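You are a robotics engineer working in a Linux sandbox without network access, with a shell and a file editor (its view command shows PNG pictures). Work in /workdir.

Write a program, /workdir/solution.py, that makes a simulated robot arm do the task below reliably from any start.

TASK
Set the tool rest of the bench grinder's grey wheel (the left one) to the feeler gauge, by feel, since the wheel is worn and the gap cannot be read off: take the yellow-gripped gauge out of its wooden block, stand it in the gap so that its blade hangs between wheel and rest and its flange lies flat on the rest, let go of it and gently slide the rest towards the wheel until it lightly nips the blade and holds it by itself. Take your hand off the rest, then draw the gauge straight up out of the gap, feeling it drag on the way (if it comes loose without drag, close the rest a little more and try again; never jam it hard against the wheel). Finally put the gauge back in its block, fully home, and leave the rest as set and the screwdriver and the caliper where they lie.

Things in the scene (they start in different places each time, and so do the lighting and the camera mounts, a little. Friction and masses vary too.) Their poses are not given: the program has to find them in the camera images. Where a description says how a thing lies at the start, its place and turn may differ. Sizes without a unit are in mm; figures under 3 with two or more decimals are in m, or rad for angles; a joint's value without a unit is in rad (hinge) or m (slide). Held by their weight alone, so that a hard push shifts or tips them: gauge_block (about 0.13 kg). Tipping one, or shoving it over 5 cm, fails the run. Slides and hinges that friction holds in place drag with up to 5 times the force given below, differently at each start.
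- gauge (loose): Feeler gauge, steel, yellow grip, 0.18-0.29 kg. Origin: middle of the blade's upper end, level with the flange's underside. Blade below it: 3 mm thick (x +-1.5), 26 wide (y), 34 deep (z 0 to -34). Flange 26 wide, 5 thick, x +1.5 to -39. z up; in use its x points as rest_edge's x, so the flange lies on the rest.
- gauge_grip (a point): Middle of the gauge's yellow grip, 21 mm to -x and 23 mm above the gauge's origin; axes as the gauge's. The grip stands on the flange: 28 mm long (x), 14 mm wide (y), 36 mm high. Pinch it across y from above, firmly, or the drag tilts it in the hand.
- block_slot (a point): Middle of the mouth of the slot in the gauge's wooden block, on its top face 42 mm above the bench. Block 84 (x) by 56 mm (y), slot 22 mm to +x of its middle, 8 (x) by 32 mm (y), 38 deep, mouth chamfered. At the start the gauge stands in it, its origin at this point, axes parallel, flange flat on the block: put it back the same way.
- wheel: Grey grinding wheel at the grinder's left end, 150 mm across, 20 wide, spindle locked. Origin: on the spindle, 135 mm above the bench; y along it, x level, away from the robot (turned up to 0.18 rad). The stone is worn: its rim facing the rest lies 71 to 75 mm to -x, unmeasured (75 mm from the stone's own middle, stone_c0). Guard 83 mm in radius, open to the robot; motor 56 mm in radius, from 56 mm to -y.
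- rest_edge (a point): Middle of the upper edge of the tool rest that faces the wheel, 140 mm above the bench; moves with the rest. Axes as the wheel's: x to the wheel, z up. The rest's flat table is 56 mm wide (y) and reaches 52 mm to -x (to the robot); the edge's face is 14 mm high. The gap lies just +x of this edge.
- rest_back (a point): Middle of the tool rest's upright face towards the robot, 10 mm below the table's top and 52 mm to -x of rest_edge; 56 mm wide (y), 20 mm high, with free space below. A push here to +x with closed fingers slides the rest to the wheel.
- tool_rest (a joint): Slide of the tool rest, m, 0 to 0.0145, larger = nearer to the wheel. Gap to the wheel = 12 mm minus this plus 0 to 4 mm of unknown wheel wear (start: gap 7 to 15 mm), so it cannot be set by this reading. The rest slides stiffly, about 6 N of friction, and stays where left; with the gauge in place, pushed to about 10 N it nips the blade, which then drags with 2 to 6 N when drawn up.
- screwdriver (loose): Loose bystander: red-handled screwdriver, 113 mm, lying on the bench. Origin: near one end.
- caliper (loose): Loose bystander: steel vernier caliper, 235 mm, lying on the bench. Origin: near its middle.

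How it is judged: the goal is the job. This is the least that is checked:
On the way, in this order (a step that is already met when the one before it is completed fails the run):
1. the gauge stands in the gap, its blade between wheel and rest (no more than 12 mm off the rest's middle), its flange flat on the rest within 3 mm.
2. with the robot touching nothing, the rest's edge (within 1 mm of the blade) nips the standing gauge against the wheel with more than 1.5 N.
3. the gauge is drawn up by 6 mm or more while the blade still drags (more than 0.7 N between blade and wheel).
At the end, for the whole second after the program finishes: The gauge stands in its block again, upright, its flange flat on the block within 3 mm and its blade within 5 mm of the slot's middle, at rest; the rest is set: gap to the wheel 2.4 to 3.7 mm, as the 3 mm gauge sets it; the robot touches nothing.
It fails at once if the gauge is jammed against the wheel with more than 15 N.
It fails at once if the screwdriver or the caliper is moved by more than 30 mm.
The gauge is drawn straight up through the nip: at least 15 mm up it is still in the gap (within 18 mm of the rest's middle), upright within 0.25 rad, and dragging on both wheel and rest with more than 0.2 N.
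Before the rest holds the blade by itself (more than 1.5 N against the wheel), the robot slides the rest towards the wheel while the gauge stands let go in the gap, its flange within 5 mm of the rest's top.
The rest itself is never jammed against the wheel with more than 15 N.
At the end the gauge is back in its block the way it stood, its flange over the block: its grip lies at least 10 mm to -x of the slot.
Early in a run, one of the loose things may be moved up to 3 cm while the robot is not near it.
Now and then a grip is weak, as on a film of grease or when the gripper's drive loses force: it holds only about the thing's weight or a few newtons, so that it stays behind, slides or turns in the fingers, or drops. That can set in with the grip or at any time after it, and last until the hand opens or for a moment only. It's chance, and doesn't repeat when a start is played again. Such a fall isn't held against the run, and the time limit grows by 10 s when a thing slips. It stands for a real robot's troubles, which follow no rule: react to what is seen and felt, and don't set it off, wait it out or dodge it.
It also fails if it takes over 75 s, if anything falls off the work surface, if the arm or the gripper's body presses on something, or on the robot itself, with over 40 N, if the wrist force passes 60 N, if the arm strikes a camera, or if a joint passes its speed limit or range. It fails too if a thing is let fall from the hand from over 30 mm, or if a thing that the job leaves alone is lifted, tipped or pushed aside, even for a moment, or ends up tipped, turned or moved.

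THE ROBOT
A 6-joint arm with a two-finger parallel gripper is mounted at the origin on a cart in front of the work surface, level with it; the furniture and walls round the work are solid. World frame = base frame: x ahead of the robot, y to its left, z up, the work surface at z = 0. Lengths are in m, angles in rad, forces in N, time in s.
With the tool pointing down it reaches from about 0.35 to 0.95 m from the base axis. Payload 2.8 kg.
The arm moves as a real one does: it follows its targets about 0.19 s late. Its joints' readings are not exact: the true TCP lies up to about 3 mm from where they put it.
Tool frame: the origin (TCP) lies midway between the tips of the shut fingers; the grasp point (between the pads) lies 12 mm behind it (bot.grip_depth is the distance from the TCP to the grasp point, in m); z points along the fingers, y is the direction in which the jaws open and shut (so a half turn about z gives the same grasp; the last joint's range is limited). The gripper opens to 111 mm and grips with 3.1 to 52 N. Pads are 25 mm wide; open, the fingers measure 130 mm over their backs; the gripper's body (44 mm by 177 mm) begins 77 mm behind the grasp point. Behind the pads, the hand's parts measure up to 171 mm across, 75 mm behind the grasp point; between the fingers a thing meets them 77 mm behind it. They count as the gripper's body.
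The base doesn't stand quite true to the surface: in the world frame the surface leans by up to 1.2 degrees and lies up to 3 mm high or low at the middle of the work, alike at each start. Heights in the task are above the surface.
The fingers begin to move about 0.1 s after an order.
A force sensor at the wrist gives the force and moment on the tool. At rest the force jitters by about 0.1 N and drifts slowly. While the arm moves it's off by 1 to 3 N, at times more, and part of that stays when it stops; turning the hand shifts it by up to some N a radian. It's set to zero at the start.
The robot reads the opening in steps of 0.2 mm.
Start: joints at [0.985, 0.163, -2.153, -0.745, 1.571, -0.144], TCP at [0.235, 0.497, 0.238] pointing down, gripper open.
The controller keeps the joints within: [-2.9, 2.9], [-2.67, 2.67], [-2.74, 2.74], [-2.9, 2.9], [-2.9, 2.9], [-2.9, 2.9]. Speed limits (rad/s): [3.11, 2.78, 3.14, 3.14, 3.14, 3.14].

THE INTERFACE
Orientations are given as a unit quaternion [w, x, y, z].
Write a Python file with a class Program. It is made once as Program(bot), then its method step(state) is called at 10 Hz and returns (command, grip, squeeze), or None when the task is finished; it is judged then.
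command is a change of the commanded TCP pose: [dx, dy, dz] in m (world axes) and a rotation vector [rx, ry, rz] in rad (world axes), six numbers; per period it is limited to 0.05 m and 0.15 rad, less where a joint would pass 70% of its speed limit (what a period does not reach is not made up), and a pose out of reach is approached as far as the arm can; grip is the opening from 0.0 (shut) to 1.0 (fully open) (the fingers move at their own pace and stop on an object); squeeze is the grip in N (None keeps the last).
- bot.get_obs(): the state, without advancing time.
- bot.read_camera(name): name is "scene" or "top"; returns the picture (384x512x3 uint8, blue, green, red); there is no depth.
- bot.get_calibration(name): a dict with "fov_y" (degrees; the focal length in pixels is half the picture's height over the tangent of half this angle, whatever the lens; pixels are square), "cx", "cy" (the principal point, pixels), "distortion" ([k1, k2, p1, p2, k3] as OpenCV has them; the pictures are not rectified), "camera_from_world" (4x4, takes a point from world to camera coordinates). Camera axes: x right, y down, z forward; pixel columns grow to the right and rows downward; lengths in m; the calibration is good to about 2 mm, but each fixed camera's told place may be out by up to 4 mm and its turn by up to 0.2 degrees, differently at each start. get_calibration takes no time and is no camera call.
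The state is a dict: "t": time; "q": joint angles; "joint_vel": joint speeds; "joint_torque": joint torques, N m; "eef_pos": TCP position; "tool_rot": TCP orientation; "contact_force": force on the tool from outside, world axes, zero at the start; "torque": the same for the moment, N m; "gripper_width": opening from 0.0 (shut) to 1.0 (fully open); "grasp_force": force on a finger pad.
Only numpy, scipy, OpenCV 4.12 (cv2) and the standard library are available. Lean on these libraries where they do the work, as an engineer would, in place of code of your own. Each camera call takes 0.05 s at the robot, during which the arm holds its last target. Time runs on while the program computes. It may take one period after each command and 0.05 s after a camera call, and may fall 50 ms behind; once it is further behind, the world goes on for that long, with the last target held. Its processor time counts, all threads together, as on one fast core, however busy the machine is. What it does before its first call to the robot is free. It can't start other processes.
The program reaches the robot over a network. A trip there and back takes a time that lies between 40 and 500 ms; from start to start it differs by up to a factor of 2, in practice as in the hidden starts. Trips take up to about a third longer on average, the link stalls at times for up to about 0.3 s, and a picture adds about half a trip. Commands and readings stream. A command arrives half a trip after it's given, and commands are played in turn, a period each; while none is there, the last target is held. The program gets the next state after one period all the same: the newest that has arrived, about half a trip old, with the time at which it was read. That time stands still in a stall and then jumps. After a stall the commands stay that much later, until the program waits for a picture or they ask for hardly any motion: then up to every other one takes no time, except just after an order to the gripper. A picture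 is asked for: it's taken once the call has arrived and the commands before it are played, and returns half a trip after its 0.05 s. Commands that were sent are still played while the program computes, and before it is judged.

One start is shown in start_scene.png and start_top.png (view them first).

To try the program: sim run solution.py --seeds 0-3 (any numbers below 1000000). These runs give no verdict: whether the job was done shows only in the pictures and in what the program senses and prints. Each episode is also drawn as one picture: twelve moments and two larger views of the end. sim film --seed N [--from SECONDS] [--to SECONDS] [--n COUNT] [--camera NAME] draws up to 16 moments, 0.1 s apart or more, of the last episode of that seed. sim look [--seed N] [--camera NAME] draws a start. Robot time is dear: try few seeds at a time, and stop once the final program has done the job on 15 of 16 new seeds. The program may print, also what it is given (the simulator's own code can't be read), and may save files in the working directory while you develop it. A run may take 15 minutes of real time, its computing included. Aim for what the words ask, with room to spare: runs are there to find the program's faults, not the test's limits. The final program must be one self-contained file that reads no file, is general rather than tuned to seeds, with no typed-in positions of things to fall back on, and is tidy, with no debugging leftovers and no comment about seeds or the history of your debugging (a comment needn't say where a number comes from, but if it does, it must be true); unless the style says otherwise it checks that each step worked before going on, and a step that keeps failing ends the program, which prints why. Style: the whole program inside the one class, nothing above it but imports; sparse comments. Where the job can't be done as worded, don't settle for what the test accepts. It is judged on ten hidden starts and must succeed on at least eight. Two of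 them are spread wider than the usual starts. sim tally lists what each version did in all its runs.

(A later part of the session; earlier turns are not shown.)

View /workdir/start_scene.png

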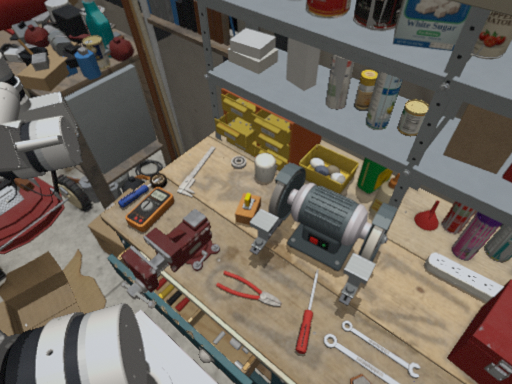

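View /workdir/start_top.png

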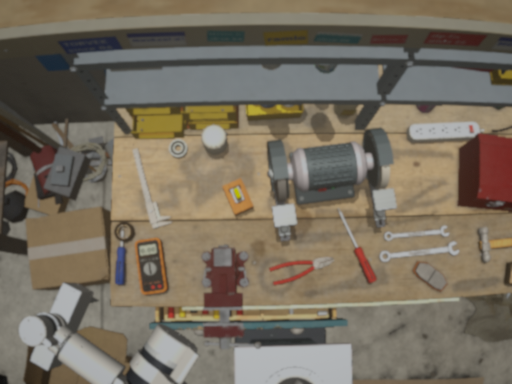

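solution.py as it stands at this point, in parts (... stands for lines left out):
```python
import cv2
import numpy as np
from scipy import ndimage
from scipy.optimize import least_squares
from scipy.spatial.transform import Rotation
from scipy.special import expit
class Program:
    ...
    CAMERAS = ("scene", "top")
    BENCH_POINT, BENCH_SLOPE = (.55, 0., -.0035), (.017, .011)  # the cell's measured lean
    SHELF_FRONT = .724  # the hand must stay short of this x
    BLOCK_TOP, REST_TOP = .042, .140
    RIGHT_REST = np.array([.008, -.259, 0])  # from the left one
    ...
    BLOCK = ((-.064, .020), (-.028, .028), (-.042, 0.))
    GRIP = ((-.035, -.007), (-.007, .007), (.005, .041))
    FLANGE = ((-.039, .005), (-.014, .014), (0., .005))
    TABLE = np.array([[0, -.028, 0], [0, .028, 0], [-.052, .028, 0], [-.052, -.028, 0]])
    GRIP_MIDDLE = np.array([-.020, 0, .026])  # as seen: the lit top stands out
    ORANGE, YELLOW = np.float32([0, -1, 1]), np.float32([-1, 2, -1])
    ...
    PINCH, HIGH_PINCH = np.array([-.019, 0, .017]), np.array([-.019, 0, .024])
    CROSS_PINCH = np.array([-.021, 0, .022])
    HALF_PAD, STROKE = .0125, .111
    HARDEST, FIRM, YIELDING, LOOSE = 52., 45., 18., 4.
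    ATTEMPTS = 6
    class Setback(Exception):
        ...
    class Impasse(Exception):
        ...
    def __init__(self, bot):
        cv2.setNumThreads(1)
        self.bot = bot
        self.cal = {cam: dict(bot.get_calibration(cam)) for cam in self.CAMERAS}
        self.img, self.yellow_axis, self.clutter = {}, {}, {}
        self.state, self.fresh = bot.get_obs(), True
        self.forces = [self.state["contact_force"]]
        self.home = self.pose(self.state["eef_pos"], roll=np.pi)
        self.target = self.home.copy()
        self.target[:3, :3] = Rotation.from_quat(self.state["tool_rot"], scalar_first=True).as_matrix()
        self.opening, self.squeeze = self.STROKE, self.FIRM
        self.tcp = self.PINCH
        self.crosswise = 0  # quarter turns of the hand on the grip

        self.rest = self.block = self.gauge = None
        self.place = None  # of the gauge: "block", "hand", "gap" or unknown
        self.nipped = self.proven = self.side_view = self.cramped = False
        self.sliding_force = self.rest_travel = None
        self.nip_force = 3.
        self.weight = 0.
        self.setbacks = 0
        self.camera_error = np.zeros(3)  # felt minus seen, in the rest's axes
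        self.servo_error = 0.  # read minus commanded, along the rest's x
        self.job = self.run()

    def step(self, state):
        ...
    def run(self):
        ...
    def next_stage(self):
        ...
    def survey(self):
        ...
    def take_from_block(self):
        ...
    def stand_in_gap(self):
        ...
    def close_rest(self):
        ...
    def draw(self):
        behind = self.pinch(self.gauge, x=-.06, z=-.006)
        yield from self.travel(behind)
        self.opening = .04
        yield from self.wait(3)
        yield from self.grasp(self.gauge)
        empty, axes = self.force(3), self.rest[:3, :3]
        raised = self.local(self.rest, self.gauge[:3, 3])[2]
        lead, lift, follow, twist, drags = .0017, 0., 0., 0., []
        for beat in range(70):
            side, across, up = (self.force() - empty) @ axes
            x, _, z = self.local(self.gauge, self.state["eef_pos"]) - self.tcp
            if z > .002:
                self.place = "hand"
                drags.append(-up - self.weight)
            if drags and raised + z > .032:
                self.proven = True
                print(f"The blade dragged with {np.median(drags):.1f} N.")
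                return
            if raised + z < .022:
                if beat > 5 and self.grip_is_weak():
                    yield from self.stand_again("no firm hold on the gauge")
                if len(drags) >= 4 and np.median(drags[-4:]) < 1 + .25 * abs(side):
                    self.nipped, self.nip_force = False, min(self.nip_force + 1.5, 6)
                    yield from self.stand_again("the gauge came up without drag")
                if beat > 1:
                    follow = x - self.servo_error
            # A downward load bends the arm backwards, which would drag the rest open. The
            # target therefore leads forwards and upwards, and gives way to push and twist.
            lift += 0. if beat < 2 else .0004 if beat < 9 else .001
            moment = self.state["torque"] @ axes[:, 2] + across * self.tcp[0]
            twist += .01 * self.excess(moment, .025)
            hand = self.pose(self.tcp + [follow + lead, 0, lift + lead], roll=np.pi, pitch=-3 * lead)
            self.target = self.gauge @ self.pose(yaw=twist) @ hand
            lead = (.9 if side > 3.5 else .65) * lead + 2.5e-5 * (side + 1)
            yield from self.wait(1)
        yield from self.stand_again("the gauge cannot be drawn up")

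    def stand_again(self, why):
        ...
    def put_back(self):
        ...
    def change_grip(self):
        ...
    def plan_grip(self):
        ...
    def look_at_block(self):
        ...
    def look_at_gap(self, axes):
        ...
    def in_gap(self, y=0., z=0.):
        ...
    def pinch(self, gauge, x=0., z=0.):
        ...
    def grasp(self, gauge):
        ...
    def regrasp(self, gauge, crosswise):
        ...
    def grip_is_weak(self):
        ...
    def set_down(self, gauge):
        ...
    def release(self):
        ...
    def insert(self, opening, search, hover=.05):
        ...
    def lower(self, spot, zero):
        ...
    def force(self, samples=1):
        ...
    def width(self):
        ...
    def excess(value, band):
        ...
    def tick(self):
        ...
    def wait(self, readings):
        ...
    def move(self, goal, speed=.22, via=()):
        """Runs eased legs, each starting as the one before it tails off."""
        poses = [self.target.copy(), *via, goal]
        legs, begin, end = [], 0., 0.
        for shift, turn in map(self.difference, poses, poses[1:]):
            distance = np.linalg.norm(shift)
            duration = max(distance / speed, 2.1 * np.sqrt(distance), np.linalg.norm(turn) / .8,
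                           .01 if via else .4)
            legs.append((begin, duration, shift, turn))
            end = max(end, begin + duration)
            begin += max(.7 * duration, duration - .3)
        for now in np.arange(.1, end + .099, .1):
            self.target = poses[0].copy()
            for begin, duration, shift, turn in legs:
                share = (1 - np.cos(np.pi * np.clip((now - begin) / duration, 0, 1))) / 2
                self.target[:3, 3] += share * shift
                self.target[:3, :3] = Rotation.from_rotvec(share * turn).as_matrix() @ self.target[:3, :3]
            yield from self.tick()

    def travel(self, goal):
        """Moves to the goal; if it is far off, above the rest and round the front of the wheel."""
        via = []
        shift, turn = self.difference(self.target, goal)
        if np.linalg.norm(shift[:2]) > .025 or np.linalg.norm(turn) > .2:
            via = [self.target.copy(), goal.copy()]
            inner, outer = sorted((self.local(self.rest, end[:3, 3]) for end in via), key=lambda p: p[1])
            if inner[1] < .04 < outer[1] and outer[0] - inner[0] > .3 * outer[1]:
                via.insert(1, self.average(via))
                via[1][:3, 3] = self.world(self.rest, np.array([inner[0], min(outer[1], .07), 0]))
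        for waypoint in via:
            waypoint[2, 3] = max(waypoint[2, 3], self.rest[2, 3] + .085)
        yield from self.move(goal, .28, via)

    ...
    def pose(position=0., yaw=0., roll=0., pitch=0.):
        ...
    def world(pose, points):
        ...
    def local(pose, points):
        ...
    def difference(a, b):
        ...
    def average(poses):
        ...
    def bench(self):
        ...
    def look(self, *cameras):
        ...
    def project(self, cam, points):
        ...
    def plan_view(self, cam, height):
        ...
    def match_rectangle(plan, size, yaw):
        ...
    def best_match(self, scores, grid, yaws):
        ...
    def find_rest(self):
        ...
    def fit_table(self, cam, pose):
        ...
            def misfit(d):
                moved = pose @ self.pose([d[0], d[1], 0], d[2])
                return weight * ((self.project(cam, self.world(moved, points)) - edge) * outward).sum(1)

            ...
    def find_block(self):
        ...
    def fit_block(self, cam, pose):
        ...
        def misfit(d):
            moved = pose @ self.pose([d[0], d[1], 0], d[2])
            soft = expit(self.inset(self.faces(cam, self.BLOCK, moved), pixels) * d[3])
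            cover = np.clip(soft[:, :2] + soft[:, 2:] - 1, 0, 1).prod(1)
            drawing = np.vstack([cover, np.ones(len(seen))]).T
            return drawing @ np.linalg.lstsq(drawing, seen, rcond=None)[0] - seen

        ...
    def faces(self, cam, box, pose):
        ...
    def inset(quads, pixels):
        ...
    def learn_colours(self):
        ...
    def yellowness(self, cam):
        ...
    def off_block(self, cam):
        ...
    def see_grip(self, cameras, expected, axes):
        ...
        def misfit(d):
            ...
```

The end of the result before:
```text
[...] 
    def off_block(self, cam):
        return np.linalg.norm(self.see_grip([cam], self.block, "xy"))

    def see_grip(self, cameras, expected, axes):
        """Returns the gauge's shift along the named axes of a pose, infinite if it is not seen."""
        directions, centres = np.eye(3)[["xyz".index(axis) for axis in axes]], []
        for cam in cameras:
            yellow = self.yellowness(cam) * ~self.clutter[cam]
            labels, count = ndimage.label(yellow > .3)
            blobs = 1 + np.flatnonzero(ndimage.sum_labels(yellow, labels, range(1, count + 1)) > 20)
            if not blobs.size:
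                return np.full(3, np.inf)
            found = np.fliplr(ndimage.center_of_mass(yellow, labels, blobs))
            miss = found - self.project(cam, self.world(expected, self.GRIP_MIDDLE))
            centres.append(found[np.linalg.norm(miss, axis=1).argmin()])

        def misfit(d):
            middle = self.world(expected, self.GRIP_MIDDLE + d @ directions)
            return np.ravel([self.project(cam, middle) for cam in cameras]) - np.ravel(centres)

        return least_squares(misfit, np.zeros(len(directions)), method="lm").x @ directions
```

```bash
cd /workdir && python3 - <<'E'
s=open('solution.py').read()
def rep(a,b):
    global s
    assert s.count(a)==1,a
    s=s.replace(a,b)
rep('''        self.target[:3, :3] = Rotation.from_quat(self.state["tool_rot"], scalar_first=True).as_matrix()
''','''        attitude = Rotation.from_quat(self.state["tool_rot"], scalar_first=True)
        self.target[:3, :3] = attitude.as_matrix()
''')
rep('''            hand = self.pose(self.tcp + [follow + lead, 0, lift + lead], roll=np.pi, pitch=-3 * lead)
''','''            tcp = self.tcp + [follow + lead, 0, lift + lead]
            hand = self.pose(tcp, roll=np.pi, pitch=-3 * lead)
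''')
rep('''                self.target[:3, :3] = Rotation.from_rotvec(share * turn).as_matrix() @ self.target[:3, :3]
''','''                turned = Rotation.from_rotvec(share * turn).as_matrix()
                self.target[:3, :3] = turned @ self.target[:3, :3]
''')
rep('''            inner, outer = sorted((self.local(self.rest, end[:3, 3]) for end in via), key=lambda p: p[1])
''','''            ends = [self.local(self.rest, end[:3, 3]) for end in via]
            inner, outer = sorted(ends, key=lambda end: end[1])
''')
rep('''                moved = pose @ self.pose([d[0], d[1], 0], d[2])
                return weight * ((self.project(cam, self.world(moved, points)) - edge) * outward).sum(1)
''','''                moved = self.world(pose @ self.pose([d[0], d[1], 0], d[2]), points)
                return weight * ((self.project(cam, moved) - edge) * outward).sum(1)
''')
open('solution.py','w').write(s)
E
python3 -c "import ast;ast.parse(open('solution.py').read())"; awk 'length>100' solution.py; sed -n 330,358p solution.py; md5sum solution.py; sim run solution.py --seeds 400-403
```

```text
        if self.width() > .011:
            yield from self.move(self.pinch(gauge, z=.001), .03)
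            yield from self.wait(2)
        yield from self.release()

    def release(self):
        self.place, self.opening = None, .033
        yield from self.wait(5)

    def insert(self, opening, search, hover=.05):
        """Feels for the opening and seats the gauge; returns the force read while it hung free."""
        for x, y in search:
            spot = opening @ self.pose([x, y, 0])
            yield from self.travel(self.pinch(spot, z=hover))
            yield from self.wait(6)
            zero = self.force(3)
            height = yield from self.lower(spot, zero)
            if height < .026:
                return zero
            hover = height + .008
            yield from self.move(self.pinch(spot, z=hover), .05)
        raise self.Setback("the blade does not find its opening")

    def lower(self, spot, zero):
        """Lowers the gauge until it meets something and returns its height above the spot."""
        axes, seated, blocked, errors = spot[:3, :3], self.pinch(spot)[:3, 3], 0, []
        while True:
            side, _, up = (self.force() - zero) @ axes
            asked = (self.target[:3, 3] - seated) @ axes
a4ea6b6473207a5a98d4c3a628eec77a  solution.py
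seed 400: ran (46.48 s, 0.31 s of it while the program computed)
  peaks (forces smoothed over 0.04 s; joint_speed as a share of its limit): {'wrist_N': 21.65, 'joint_speed': 0.37}
  printed:
    The rest slid with 12.6 N and nips with about 4.8 N.
    The blade dragged with 4.8 N.
    Done: the rest is set and the gauge is back in its block.
seed 401: ran (47.81 s, 0.3 s of it while the program computed)
  peaks (forces smoothed over 0.04 s; joint_speed as a share of its limit): {'wrist_N': 23.05, 'joint_speed': 0.35}
  printed:
    The rest slid with 12.1 N and nips with about 5.6 N.
    The blade dragged with 6.6 N.
    Done: the rest is set and the gauge is back in its block.
seed 402: ran (44.76 s, 0.29 s of it while the program computed)
  peaks (forces smoothed over 0.04 s; joint_speed as a share of its limit): {'wrist_N': 19.95, 'joint_speed': 0.35}
  printed:
    The rest slid with 9.5 N and nips with about 5.5 N.
    The blade dragged with 6.9 N.
    Done: the rest is set and the gauge is back in its block.
seed 403: ran (48.83 s, 0.3 s of it while the program computed)
  peaks (forces smoothed over 0.04 s; joint_speed as a share of its limit): {'wrist_N': 22.53, 'joint_speed': 0.39}
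  printed:
    The rest slid with 11.8 N and nips with about 5.2 N.
    The blade dragged with 6.0 N.
    Done: the rest is set and the gauge is back in its block.
seed 400 drawn, picture: /workdir/pics/film_87_400.png
seed 401 drawn, picture: /workdir/pics/film_87_401.png
seed 402 drawn, picture: /workdir/pics/film_87_402.png
seed 403 drawn, picture: /workdir/pics/film_87_403.png
4 run
```

View /workdir/pics/film_87_400.png

View /workdir/pics/film_87_403.png

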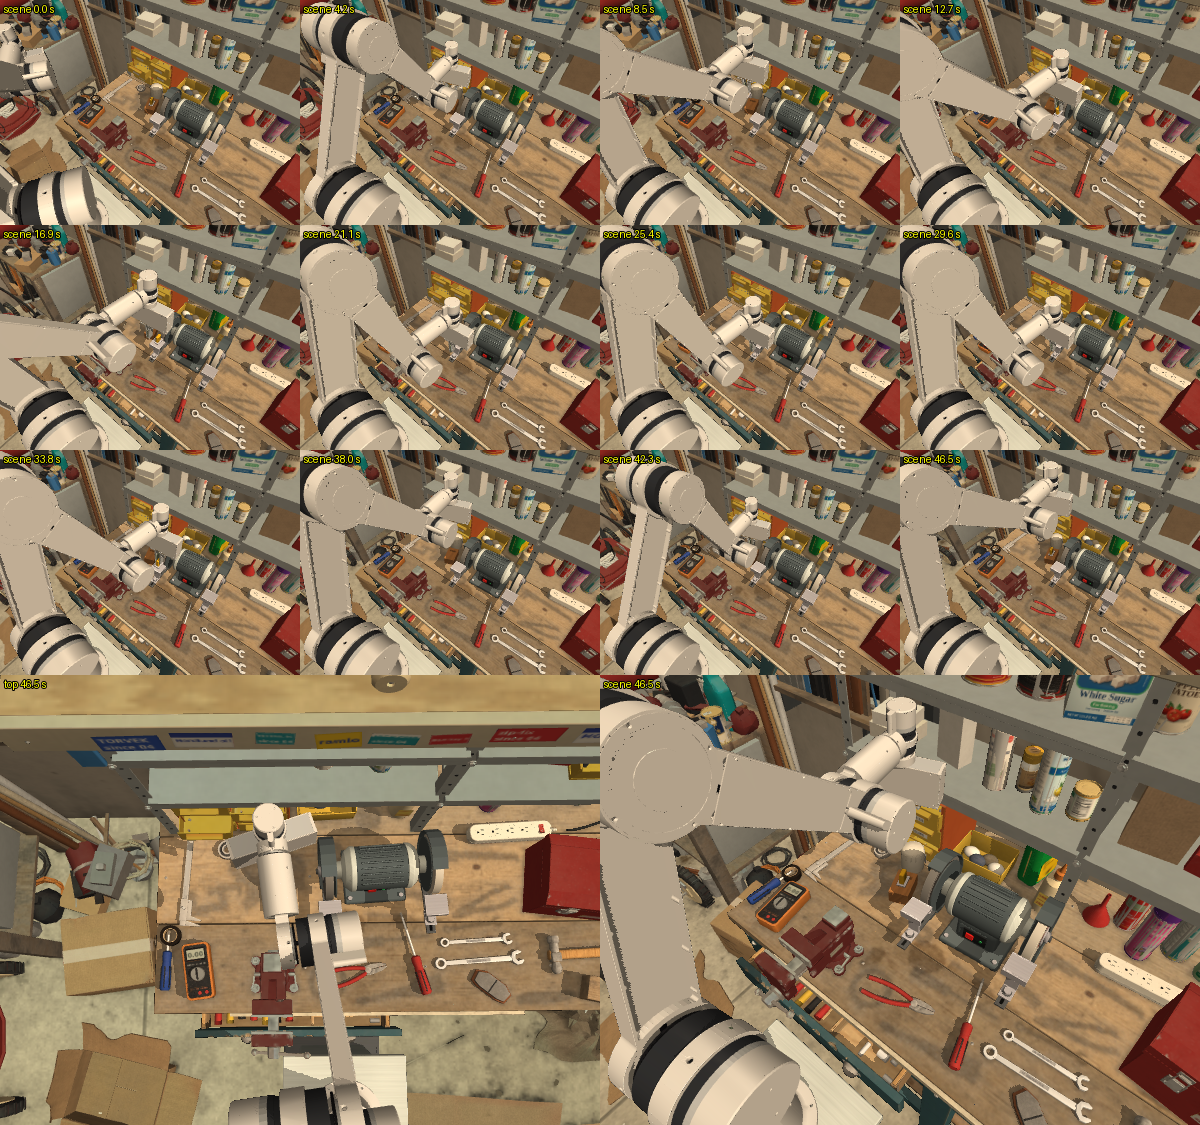

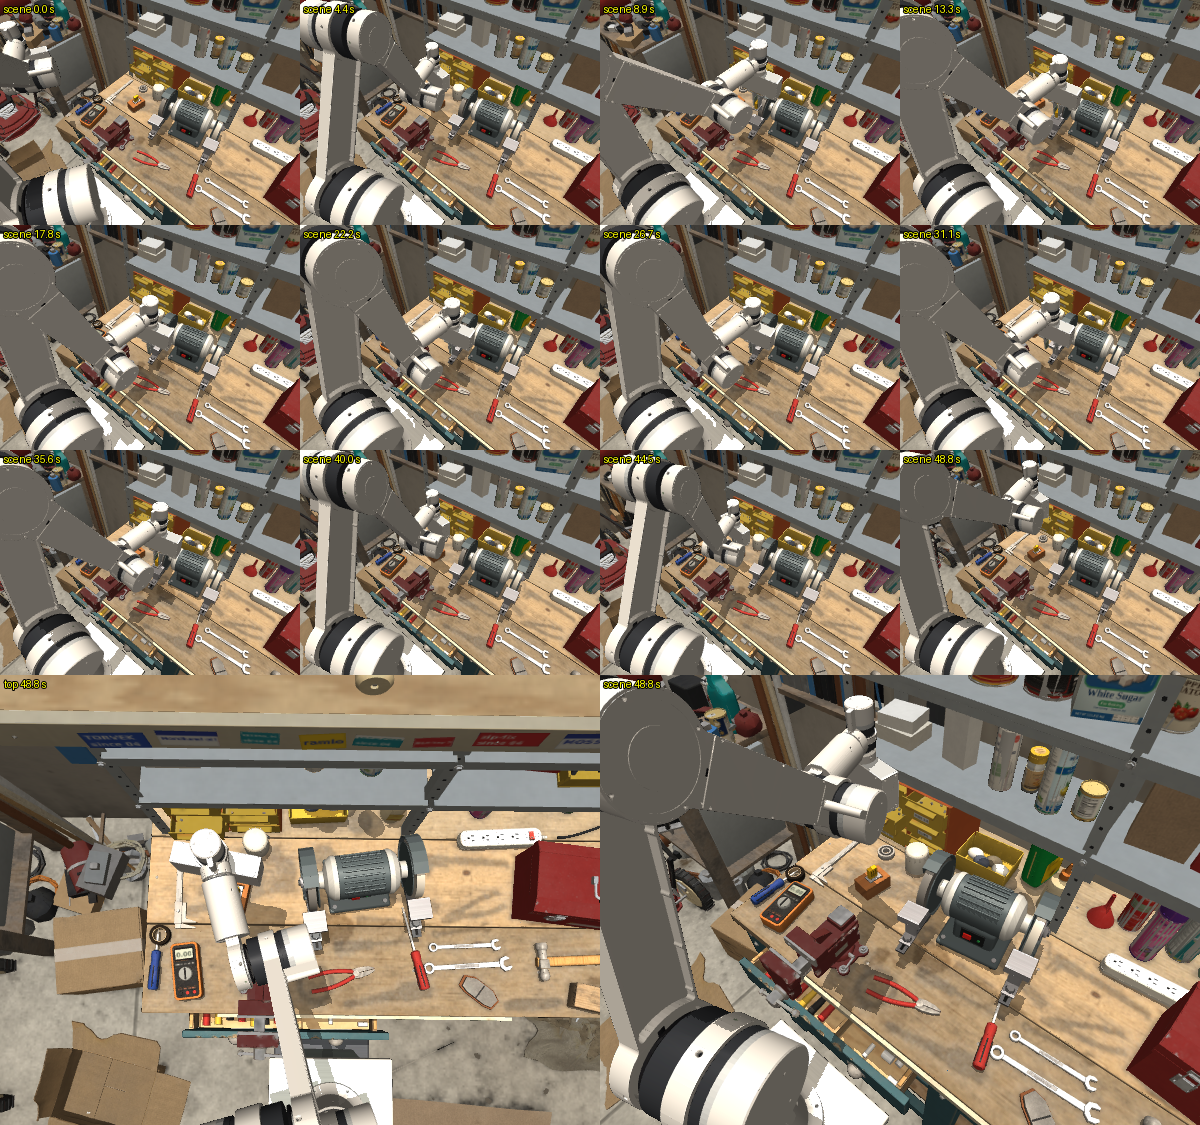

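```bash
cd /workdir && sim run solution.py --seeds 404-407
```

```text
seed 404: ran (50.49 s, 0.33 s of it while the program computed)
  peaks (forces smoothed over 0.04 s; joint_speed as a share of its limit): {'wrist_N': 21.75, 'joint_speed': 0.31}
  printed:
    The rest slid with 11.9 N and nips with about 5.0 N.
    The blade dragged with 5.6 N.
    Done: the rest is set and the gauge is back in its block.
seed 405: ran (48.22 s, 0.31 s of it while the program computed)
  peaks (forces smoothed over 0.04 s; joint_speed as a share of its limit): {'wrist_N': 22.05, 'joint_speed': 0.35}
  printed:
    The rest slid with 12.0 N and nips with about 5.0 N.
    The blade dragged with 6.1 N.
    Done: the rest is set and the gauge is back in its block.
seed 406: ran (48.18 s, 0.29 s of it while the program computed)
  peaks (forces smoothed over 0.04 s; joint_speed as a share of its limit): {'wrist_N': 23.73, 'joint_speed': 0.35}
  printed:
    The rest slid with 12.1 N and nips with about 5.8 N.
    The blade dragged with 7.8 N.
    Done: the rest is set and the gauge is back in its block.
seed 407: ran (48.98 s, 0.33 s of it while the program computed)
  peaks (forces smoothed over 0.04 s; joint_speed as a share of its limit): {'wrist_N': 24.33, 'joint_speed': 0.31}
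  printed:
    The rest slid with 12.2 N and nips with about 6.0 N.
    The blade dragged with 8.7 N.
    Done: the rest is set and the gauge is back in its block.
seed 404 drawn, picture: /workdir/pics/film_91_404.png
seed 405 drawn, picture: /workdir/pics/film_91_405.png
seed 406 drawn, picture: /workdir/pics/film_91_406.png
seed 407 drawn, picture: /workdir/pics/film_91_407.png
4 run
```

```bash
cd /workdir && sim run solution.py --seeds 408-411
```

```text
seed 408: ran (47.71 s, 0.32 s of it while the program computed)
  peaks (forces smoothed over 0.04 s; joint_speed as a share of its limit): {'wrist_N': 20.08, 'joint_speed': 0.31}
  printed:
    The rest slid with 12.3 N and nips with about 3.8 N.
    The blade dragged with 3.6 N.
    Done: the rest is set and the gauge is back in its block.
seed 409: ran (52.68 s, 0.32 s of it while the program computed)
  peaks (forces smoothed over 0.04 s; joint_speed as a share of its limit): {'wrist_N': 22.89, 'joint_speed': 0.38}
  printed:
    Setback at 7.4 s: no firm hold on the gauge.
    The rest slid with 12.2 N and nips with about 5.5 N.
    The blade dragged with 6.9 N.
    Done: the rest is set and the gauge is back in its block.
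seed 410: ran (68.48 s, 0.31 s of it while the program computed)
  peaks (forces smoothed over 0.04 s; joint_speed as a share of its limit): {'wrist_N': 22.81, 'joint_speed': 0.43}
  printed:
    The rest slid with 11.9 N and nips with about 5.5 N.
    Setback at 39.0 s: no firm hold on the gauge.
    The blade dragged with 5.3 N.
    Done: the rest is set and the gauge is back in its block.
seed 411: ran (50.04 s, 0.28 s of it while the program computed)
  peaks (forces smoothed over 0.04 s; joint_speed as a share of its limit): {'wrist_N': 21.55, 'joint_speed': 0.33}
  printed:
    The rest slid with 11.8 N and nips with about 4.9 N.
    The blade dragged with 5.4 N.
    Done: the rest is set and the gauge is back in its block.
seed 408 drawn, picture: /workdir/pics/film_95_408.png
seed 409 drawn, picture: /workdir/pics/film_95_409.png
seed 410 drawn, picture: /workdir/pics/film_95_410.png
seed 411 drawn, picture: /workdir/pics/film_95_411.png
4 run
```

View /workdir/pics/film_95_410.png

View /workdir/pics/film_95_409.png

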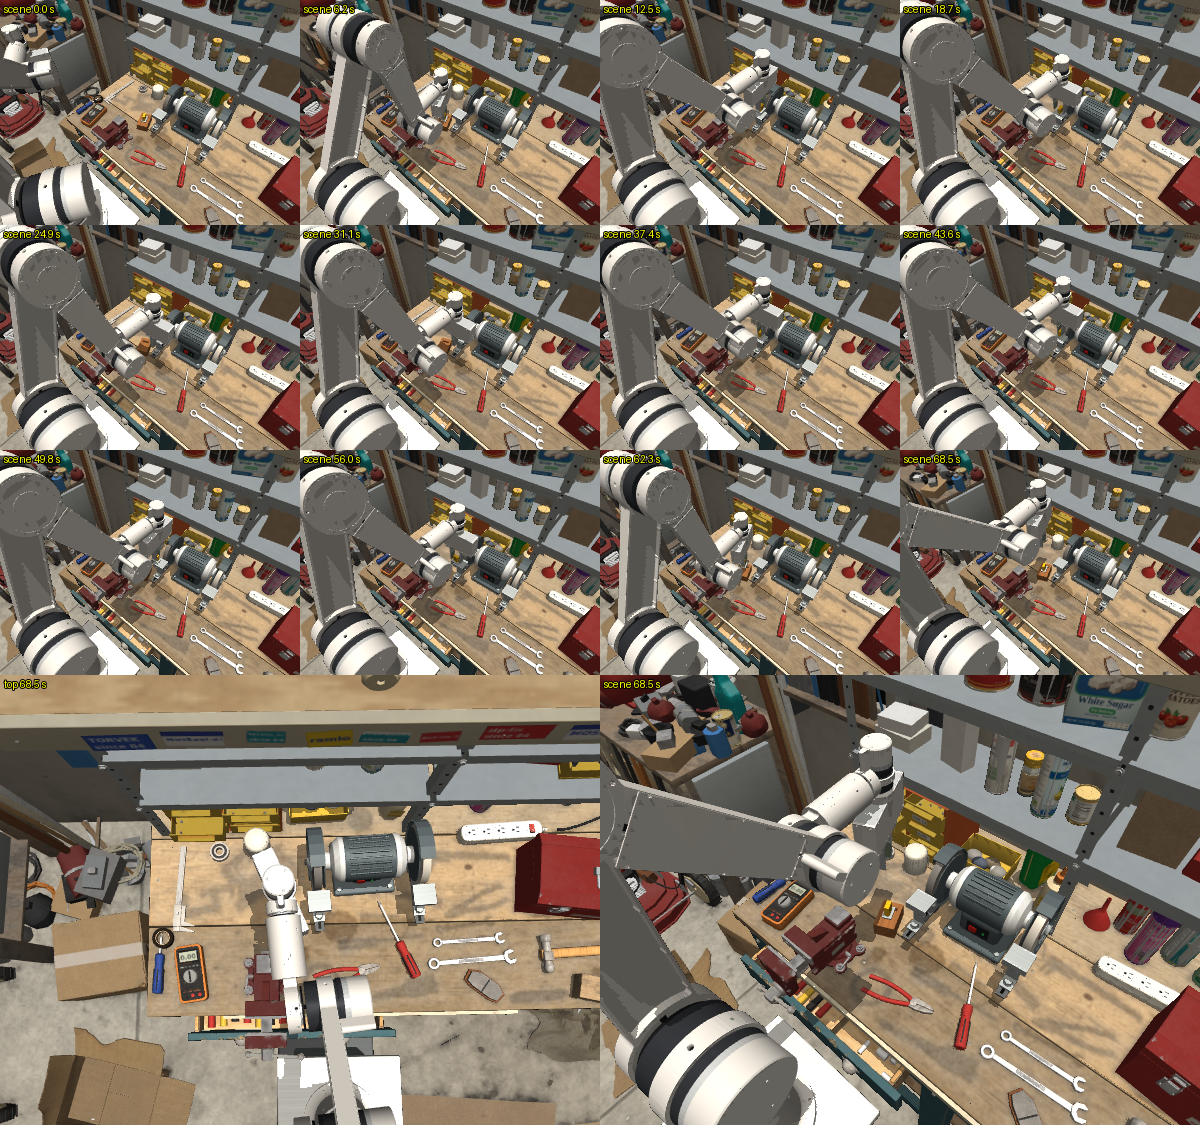

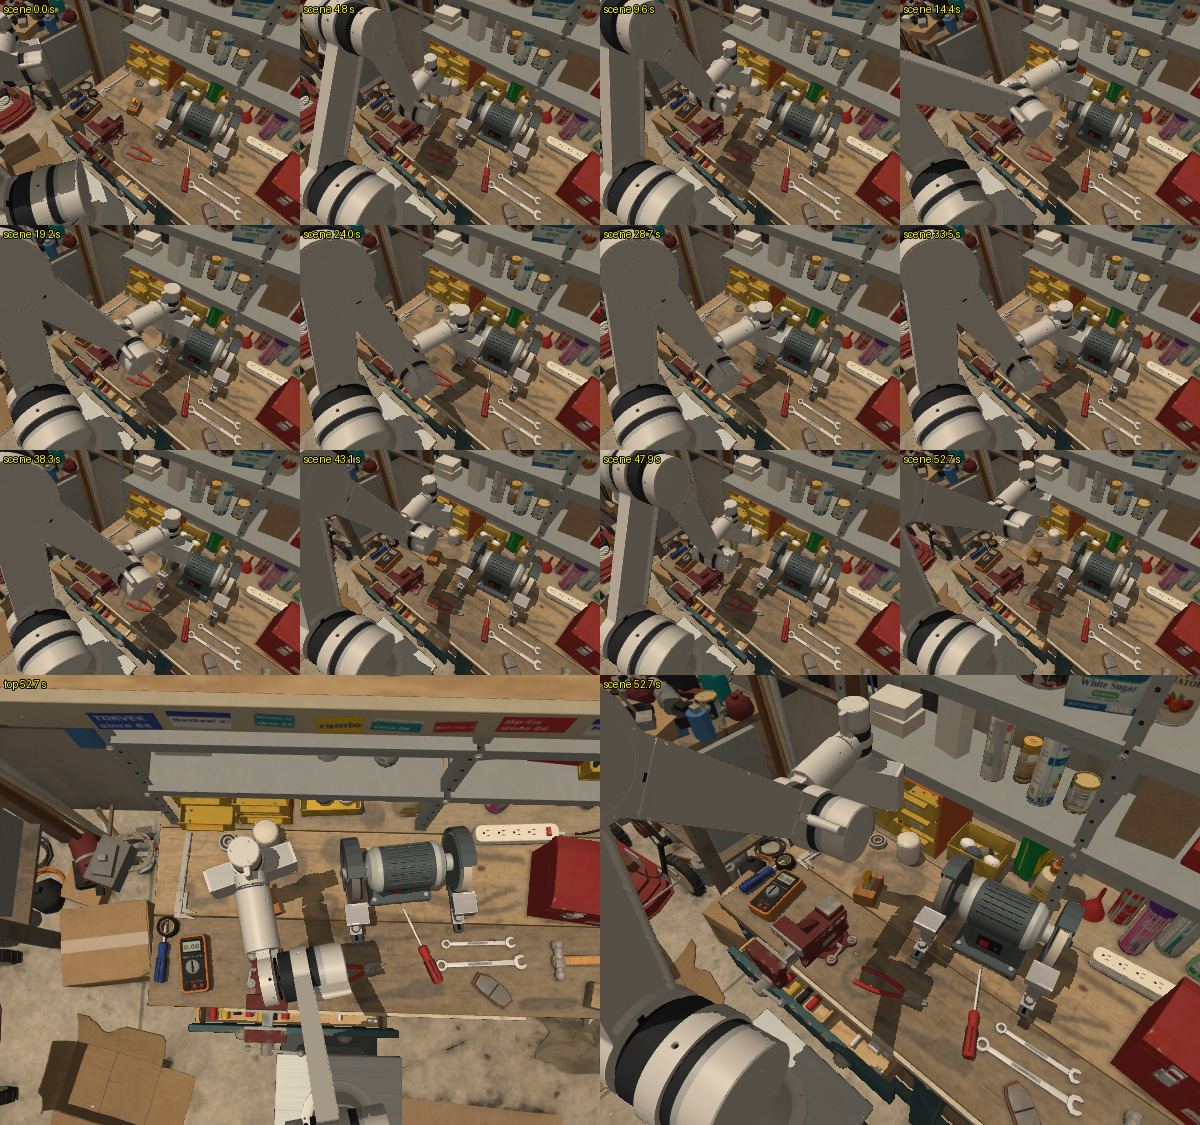

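```bash
cd /workdir && sim run solution.py --seeds 412-415; md5sum solution.py; sim tally | tail -60
```

```text
seed 412: ran (49.38 s, 0.32 s of it while the program computed)
  peaks (forces smoothed over 0.04 s; joint_speed as a share of its limit): {'wrist_N': 23.0, 'joint_speed': 0.32}
  printed:
    The rest slid with 11.7 N and nips with about 5.3 N.
    The blade dragged with 6.1 N.
    Done: the rest is set and the gauge is back in its block.
seed 413: ran (47.6 s, 0.32 s of it while the program computed)
  peaks (forces smoothed over 0.04 s; joint_speed as a share of its limit): {'wrist_N': 21.27, 'joint_speed': 0.35}
  printed:
    The rest slid with 11.1 N and nips with about 5.1 N.
    The blade dragged with 5.9 N.
    Done: the rest is set and the gauge is back in its block.
seed 414: ran (61.59 s, 0.31 s of it while the program computed)
  peaks (forces smoothed over 0.04 s; joint_speed as a share of its limit): {'wrist_N': 18.34, 'joint_speed': 0.42}
  printed:
    The rest slid with 9.6 N and nips with about 5.0 N.
    The blade dragged with 4.8 N.
    Done: the rest is set and the gauge is back in its block.
seed 415: ran (47.38 s, 0.35 s of it while the program computed)
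  peaks (forces smoothed over 0.04 s; joint_speed as a share of its limit): {'wrist_N': 21.92, 'joint_speed': 0.34}
  printed:
    The rest slid with 12.4 N and nips with about 5.0 N.
    The blade dragged with 5.8 N.
    Done: the rest is set and the gauge is back in its block.
seed 412 drawn, picture: /workdir/pics/film_99_412.png
seed 413 drawn, picture: /workdir/pics/film_99_413.png
seed 414 drawn, picture: /workdir/pics/film_99_414.png
seed 415 drawn, picture: /workdir/pics/film_99_415.png
4 run
a4ea6b6473207a5a98d4c3a628eec77a  solution.py
versions 1-3: 46 runs
version 4, dev.py: 4 runs, on seeds 0-3; peak wrist force 25 N, highest fall 0 mm, largest shift of a thing to be left alone 0 mm
version 5, dev.py: 1 runs, on seeds 2; peak wrist force 25 N, highest fall 1 mm, largest shift of a thing to be left alone 0 mm
version 6, dev.py: 1 runs, on seeds 2; peak wrist force 22 N, highest fall 0 mm, largest shift of a thing to be left alone 0 mm
version 7, dev.py: 4 runs, on seeds 4-7; peak wrist force 26 N, highest fall 0 mm, largest shift of a thing to be left alone 0 mm
version 8, dev.py: 8 runs, on seeds 8-15; peak wrist force 4 N, highest fall 147 mm, largest shift of a thing to be left alone 0 mm
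version 9, dev.py: 4 runs, on seeds 111,117,124,129; peak wrist force 81 N, highest fall 1 mm, largest shift of a thing to be left alone 0 mm
version 10, dev.py: 4 runs, on seeds 117,200-202; peak wrist force 24 N, highest fall 0 mm, largest shift of a thing to be left alone 0 mm
version 11, dev.py: 1 runs, on seeds 200; peak wrist force 21 N, highest fall 0 mm, largest shift of a thing to be left alone 0 mm
version 12, dev.py: 1 runs, on seeds 201; peak wrist force 25 N, highest fall 0 mm, largest shift of a thing to be left alone 0 mm
version 13, solution.py: 8 runs, on seeds 300-307; peak wrist force 25 N, highest fall 0 mm, largest shift of a thing to be left alone 0 mm
version 14, dev.py: 1 runs, on seeds 304; peak wrist force 21 N, highest fall 0 mm, largest shift of a thing to be left alone 0 mm
version 15, solution.py as it stands: 16 runs, on seeds 400-415; peak wrist force 24 N, highest fall 0 mm, largest shift of a thing to be left alone 0 mm
```

```bash
cd /workdir && python3 - <<'E'
import cv2,glob,numpy as np
t=[]
for s in range(400,416):
    im=cv2.imread(glob.glob(f'pics/film_*_{s}.png')[0])
    c=cv2.resize(im[835:965,820:980],None,fx=2.4,fy=2.4,interpolation=cv2.INTER_CUBIC)
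    c=np.uint8(np.clip(c*(120/c.mean()),0,255))
    cv2.putText(c,str(s),(4,20),0,.7,(0,255,255),2); t.append(c)
cv2.imwrite('pics/ends.png',np.vstack([np.hstack(t[i:i+4]) for i in range(0,16,4)]))
E
```

View /workdir/pics/ends.png

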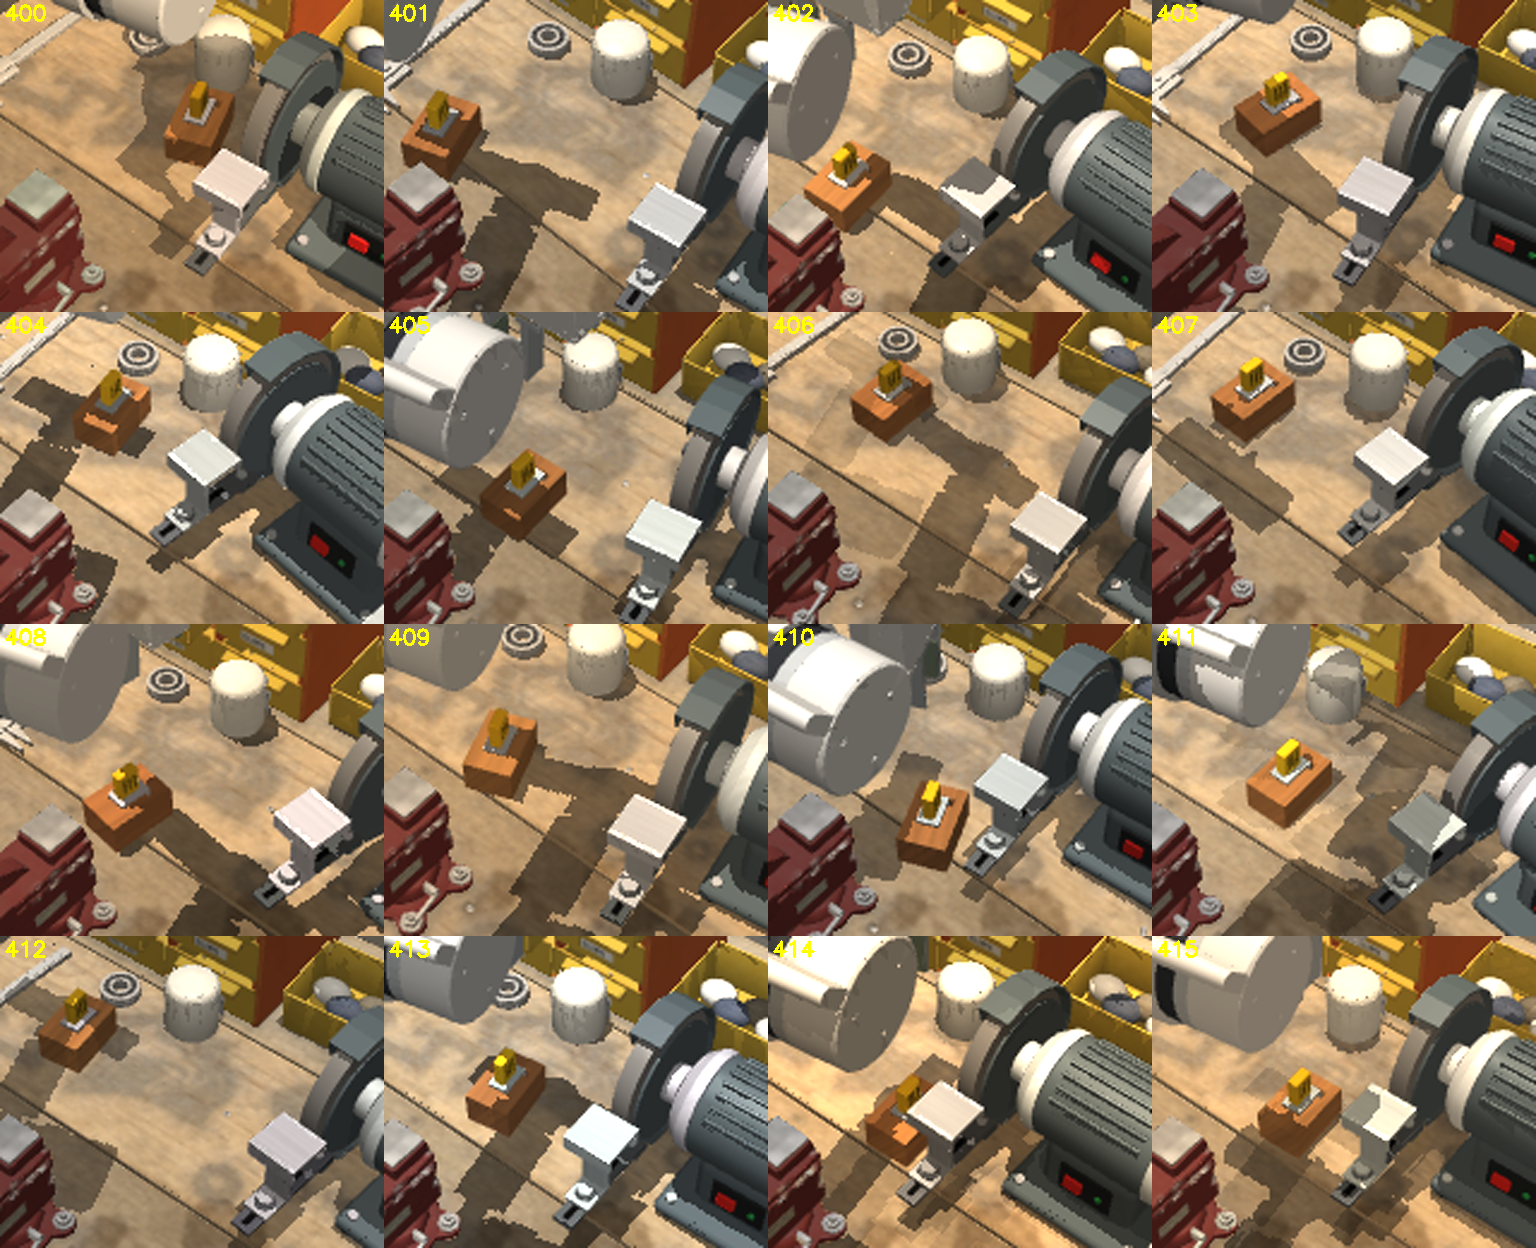

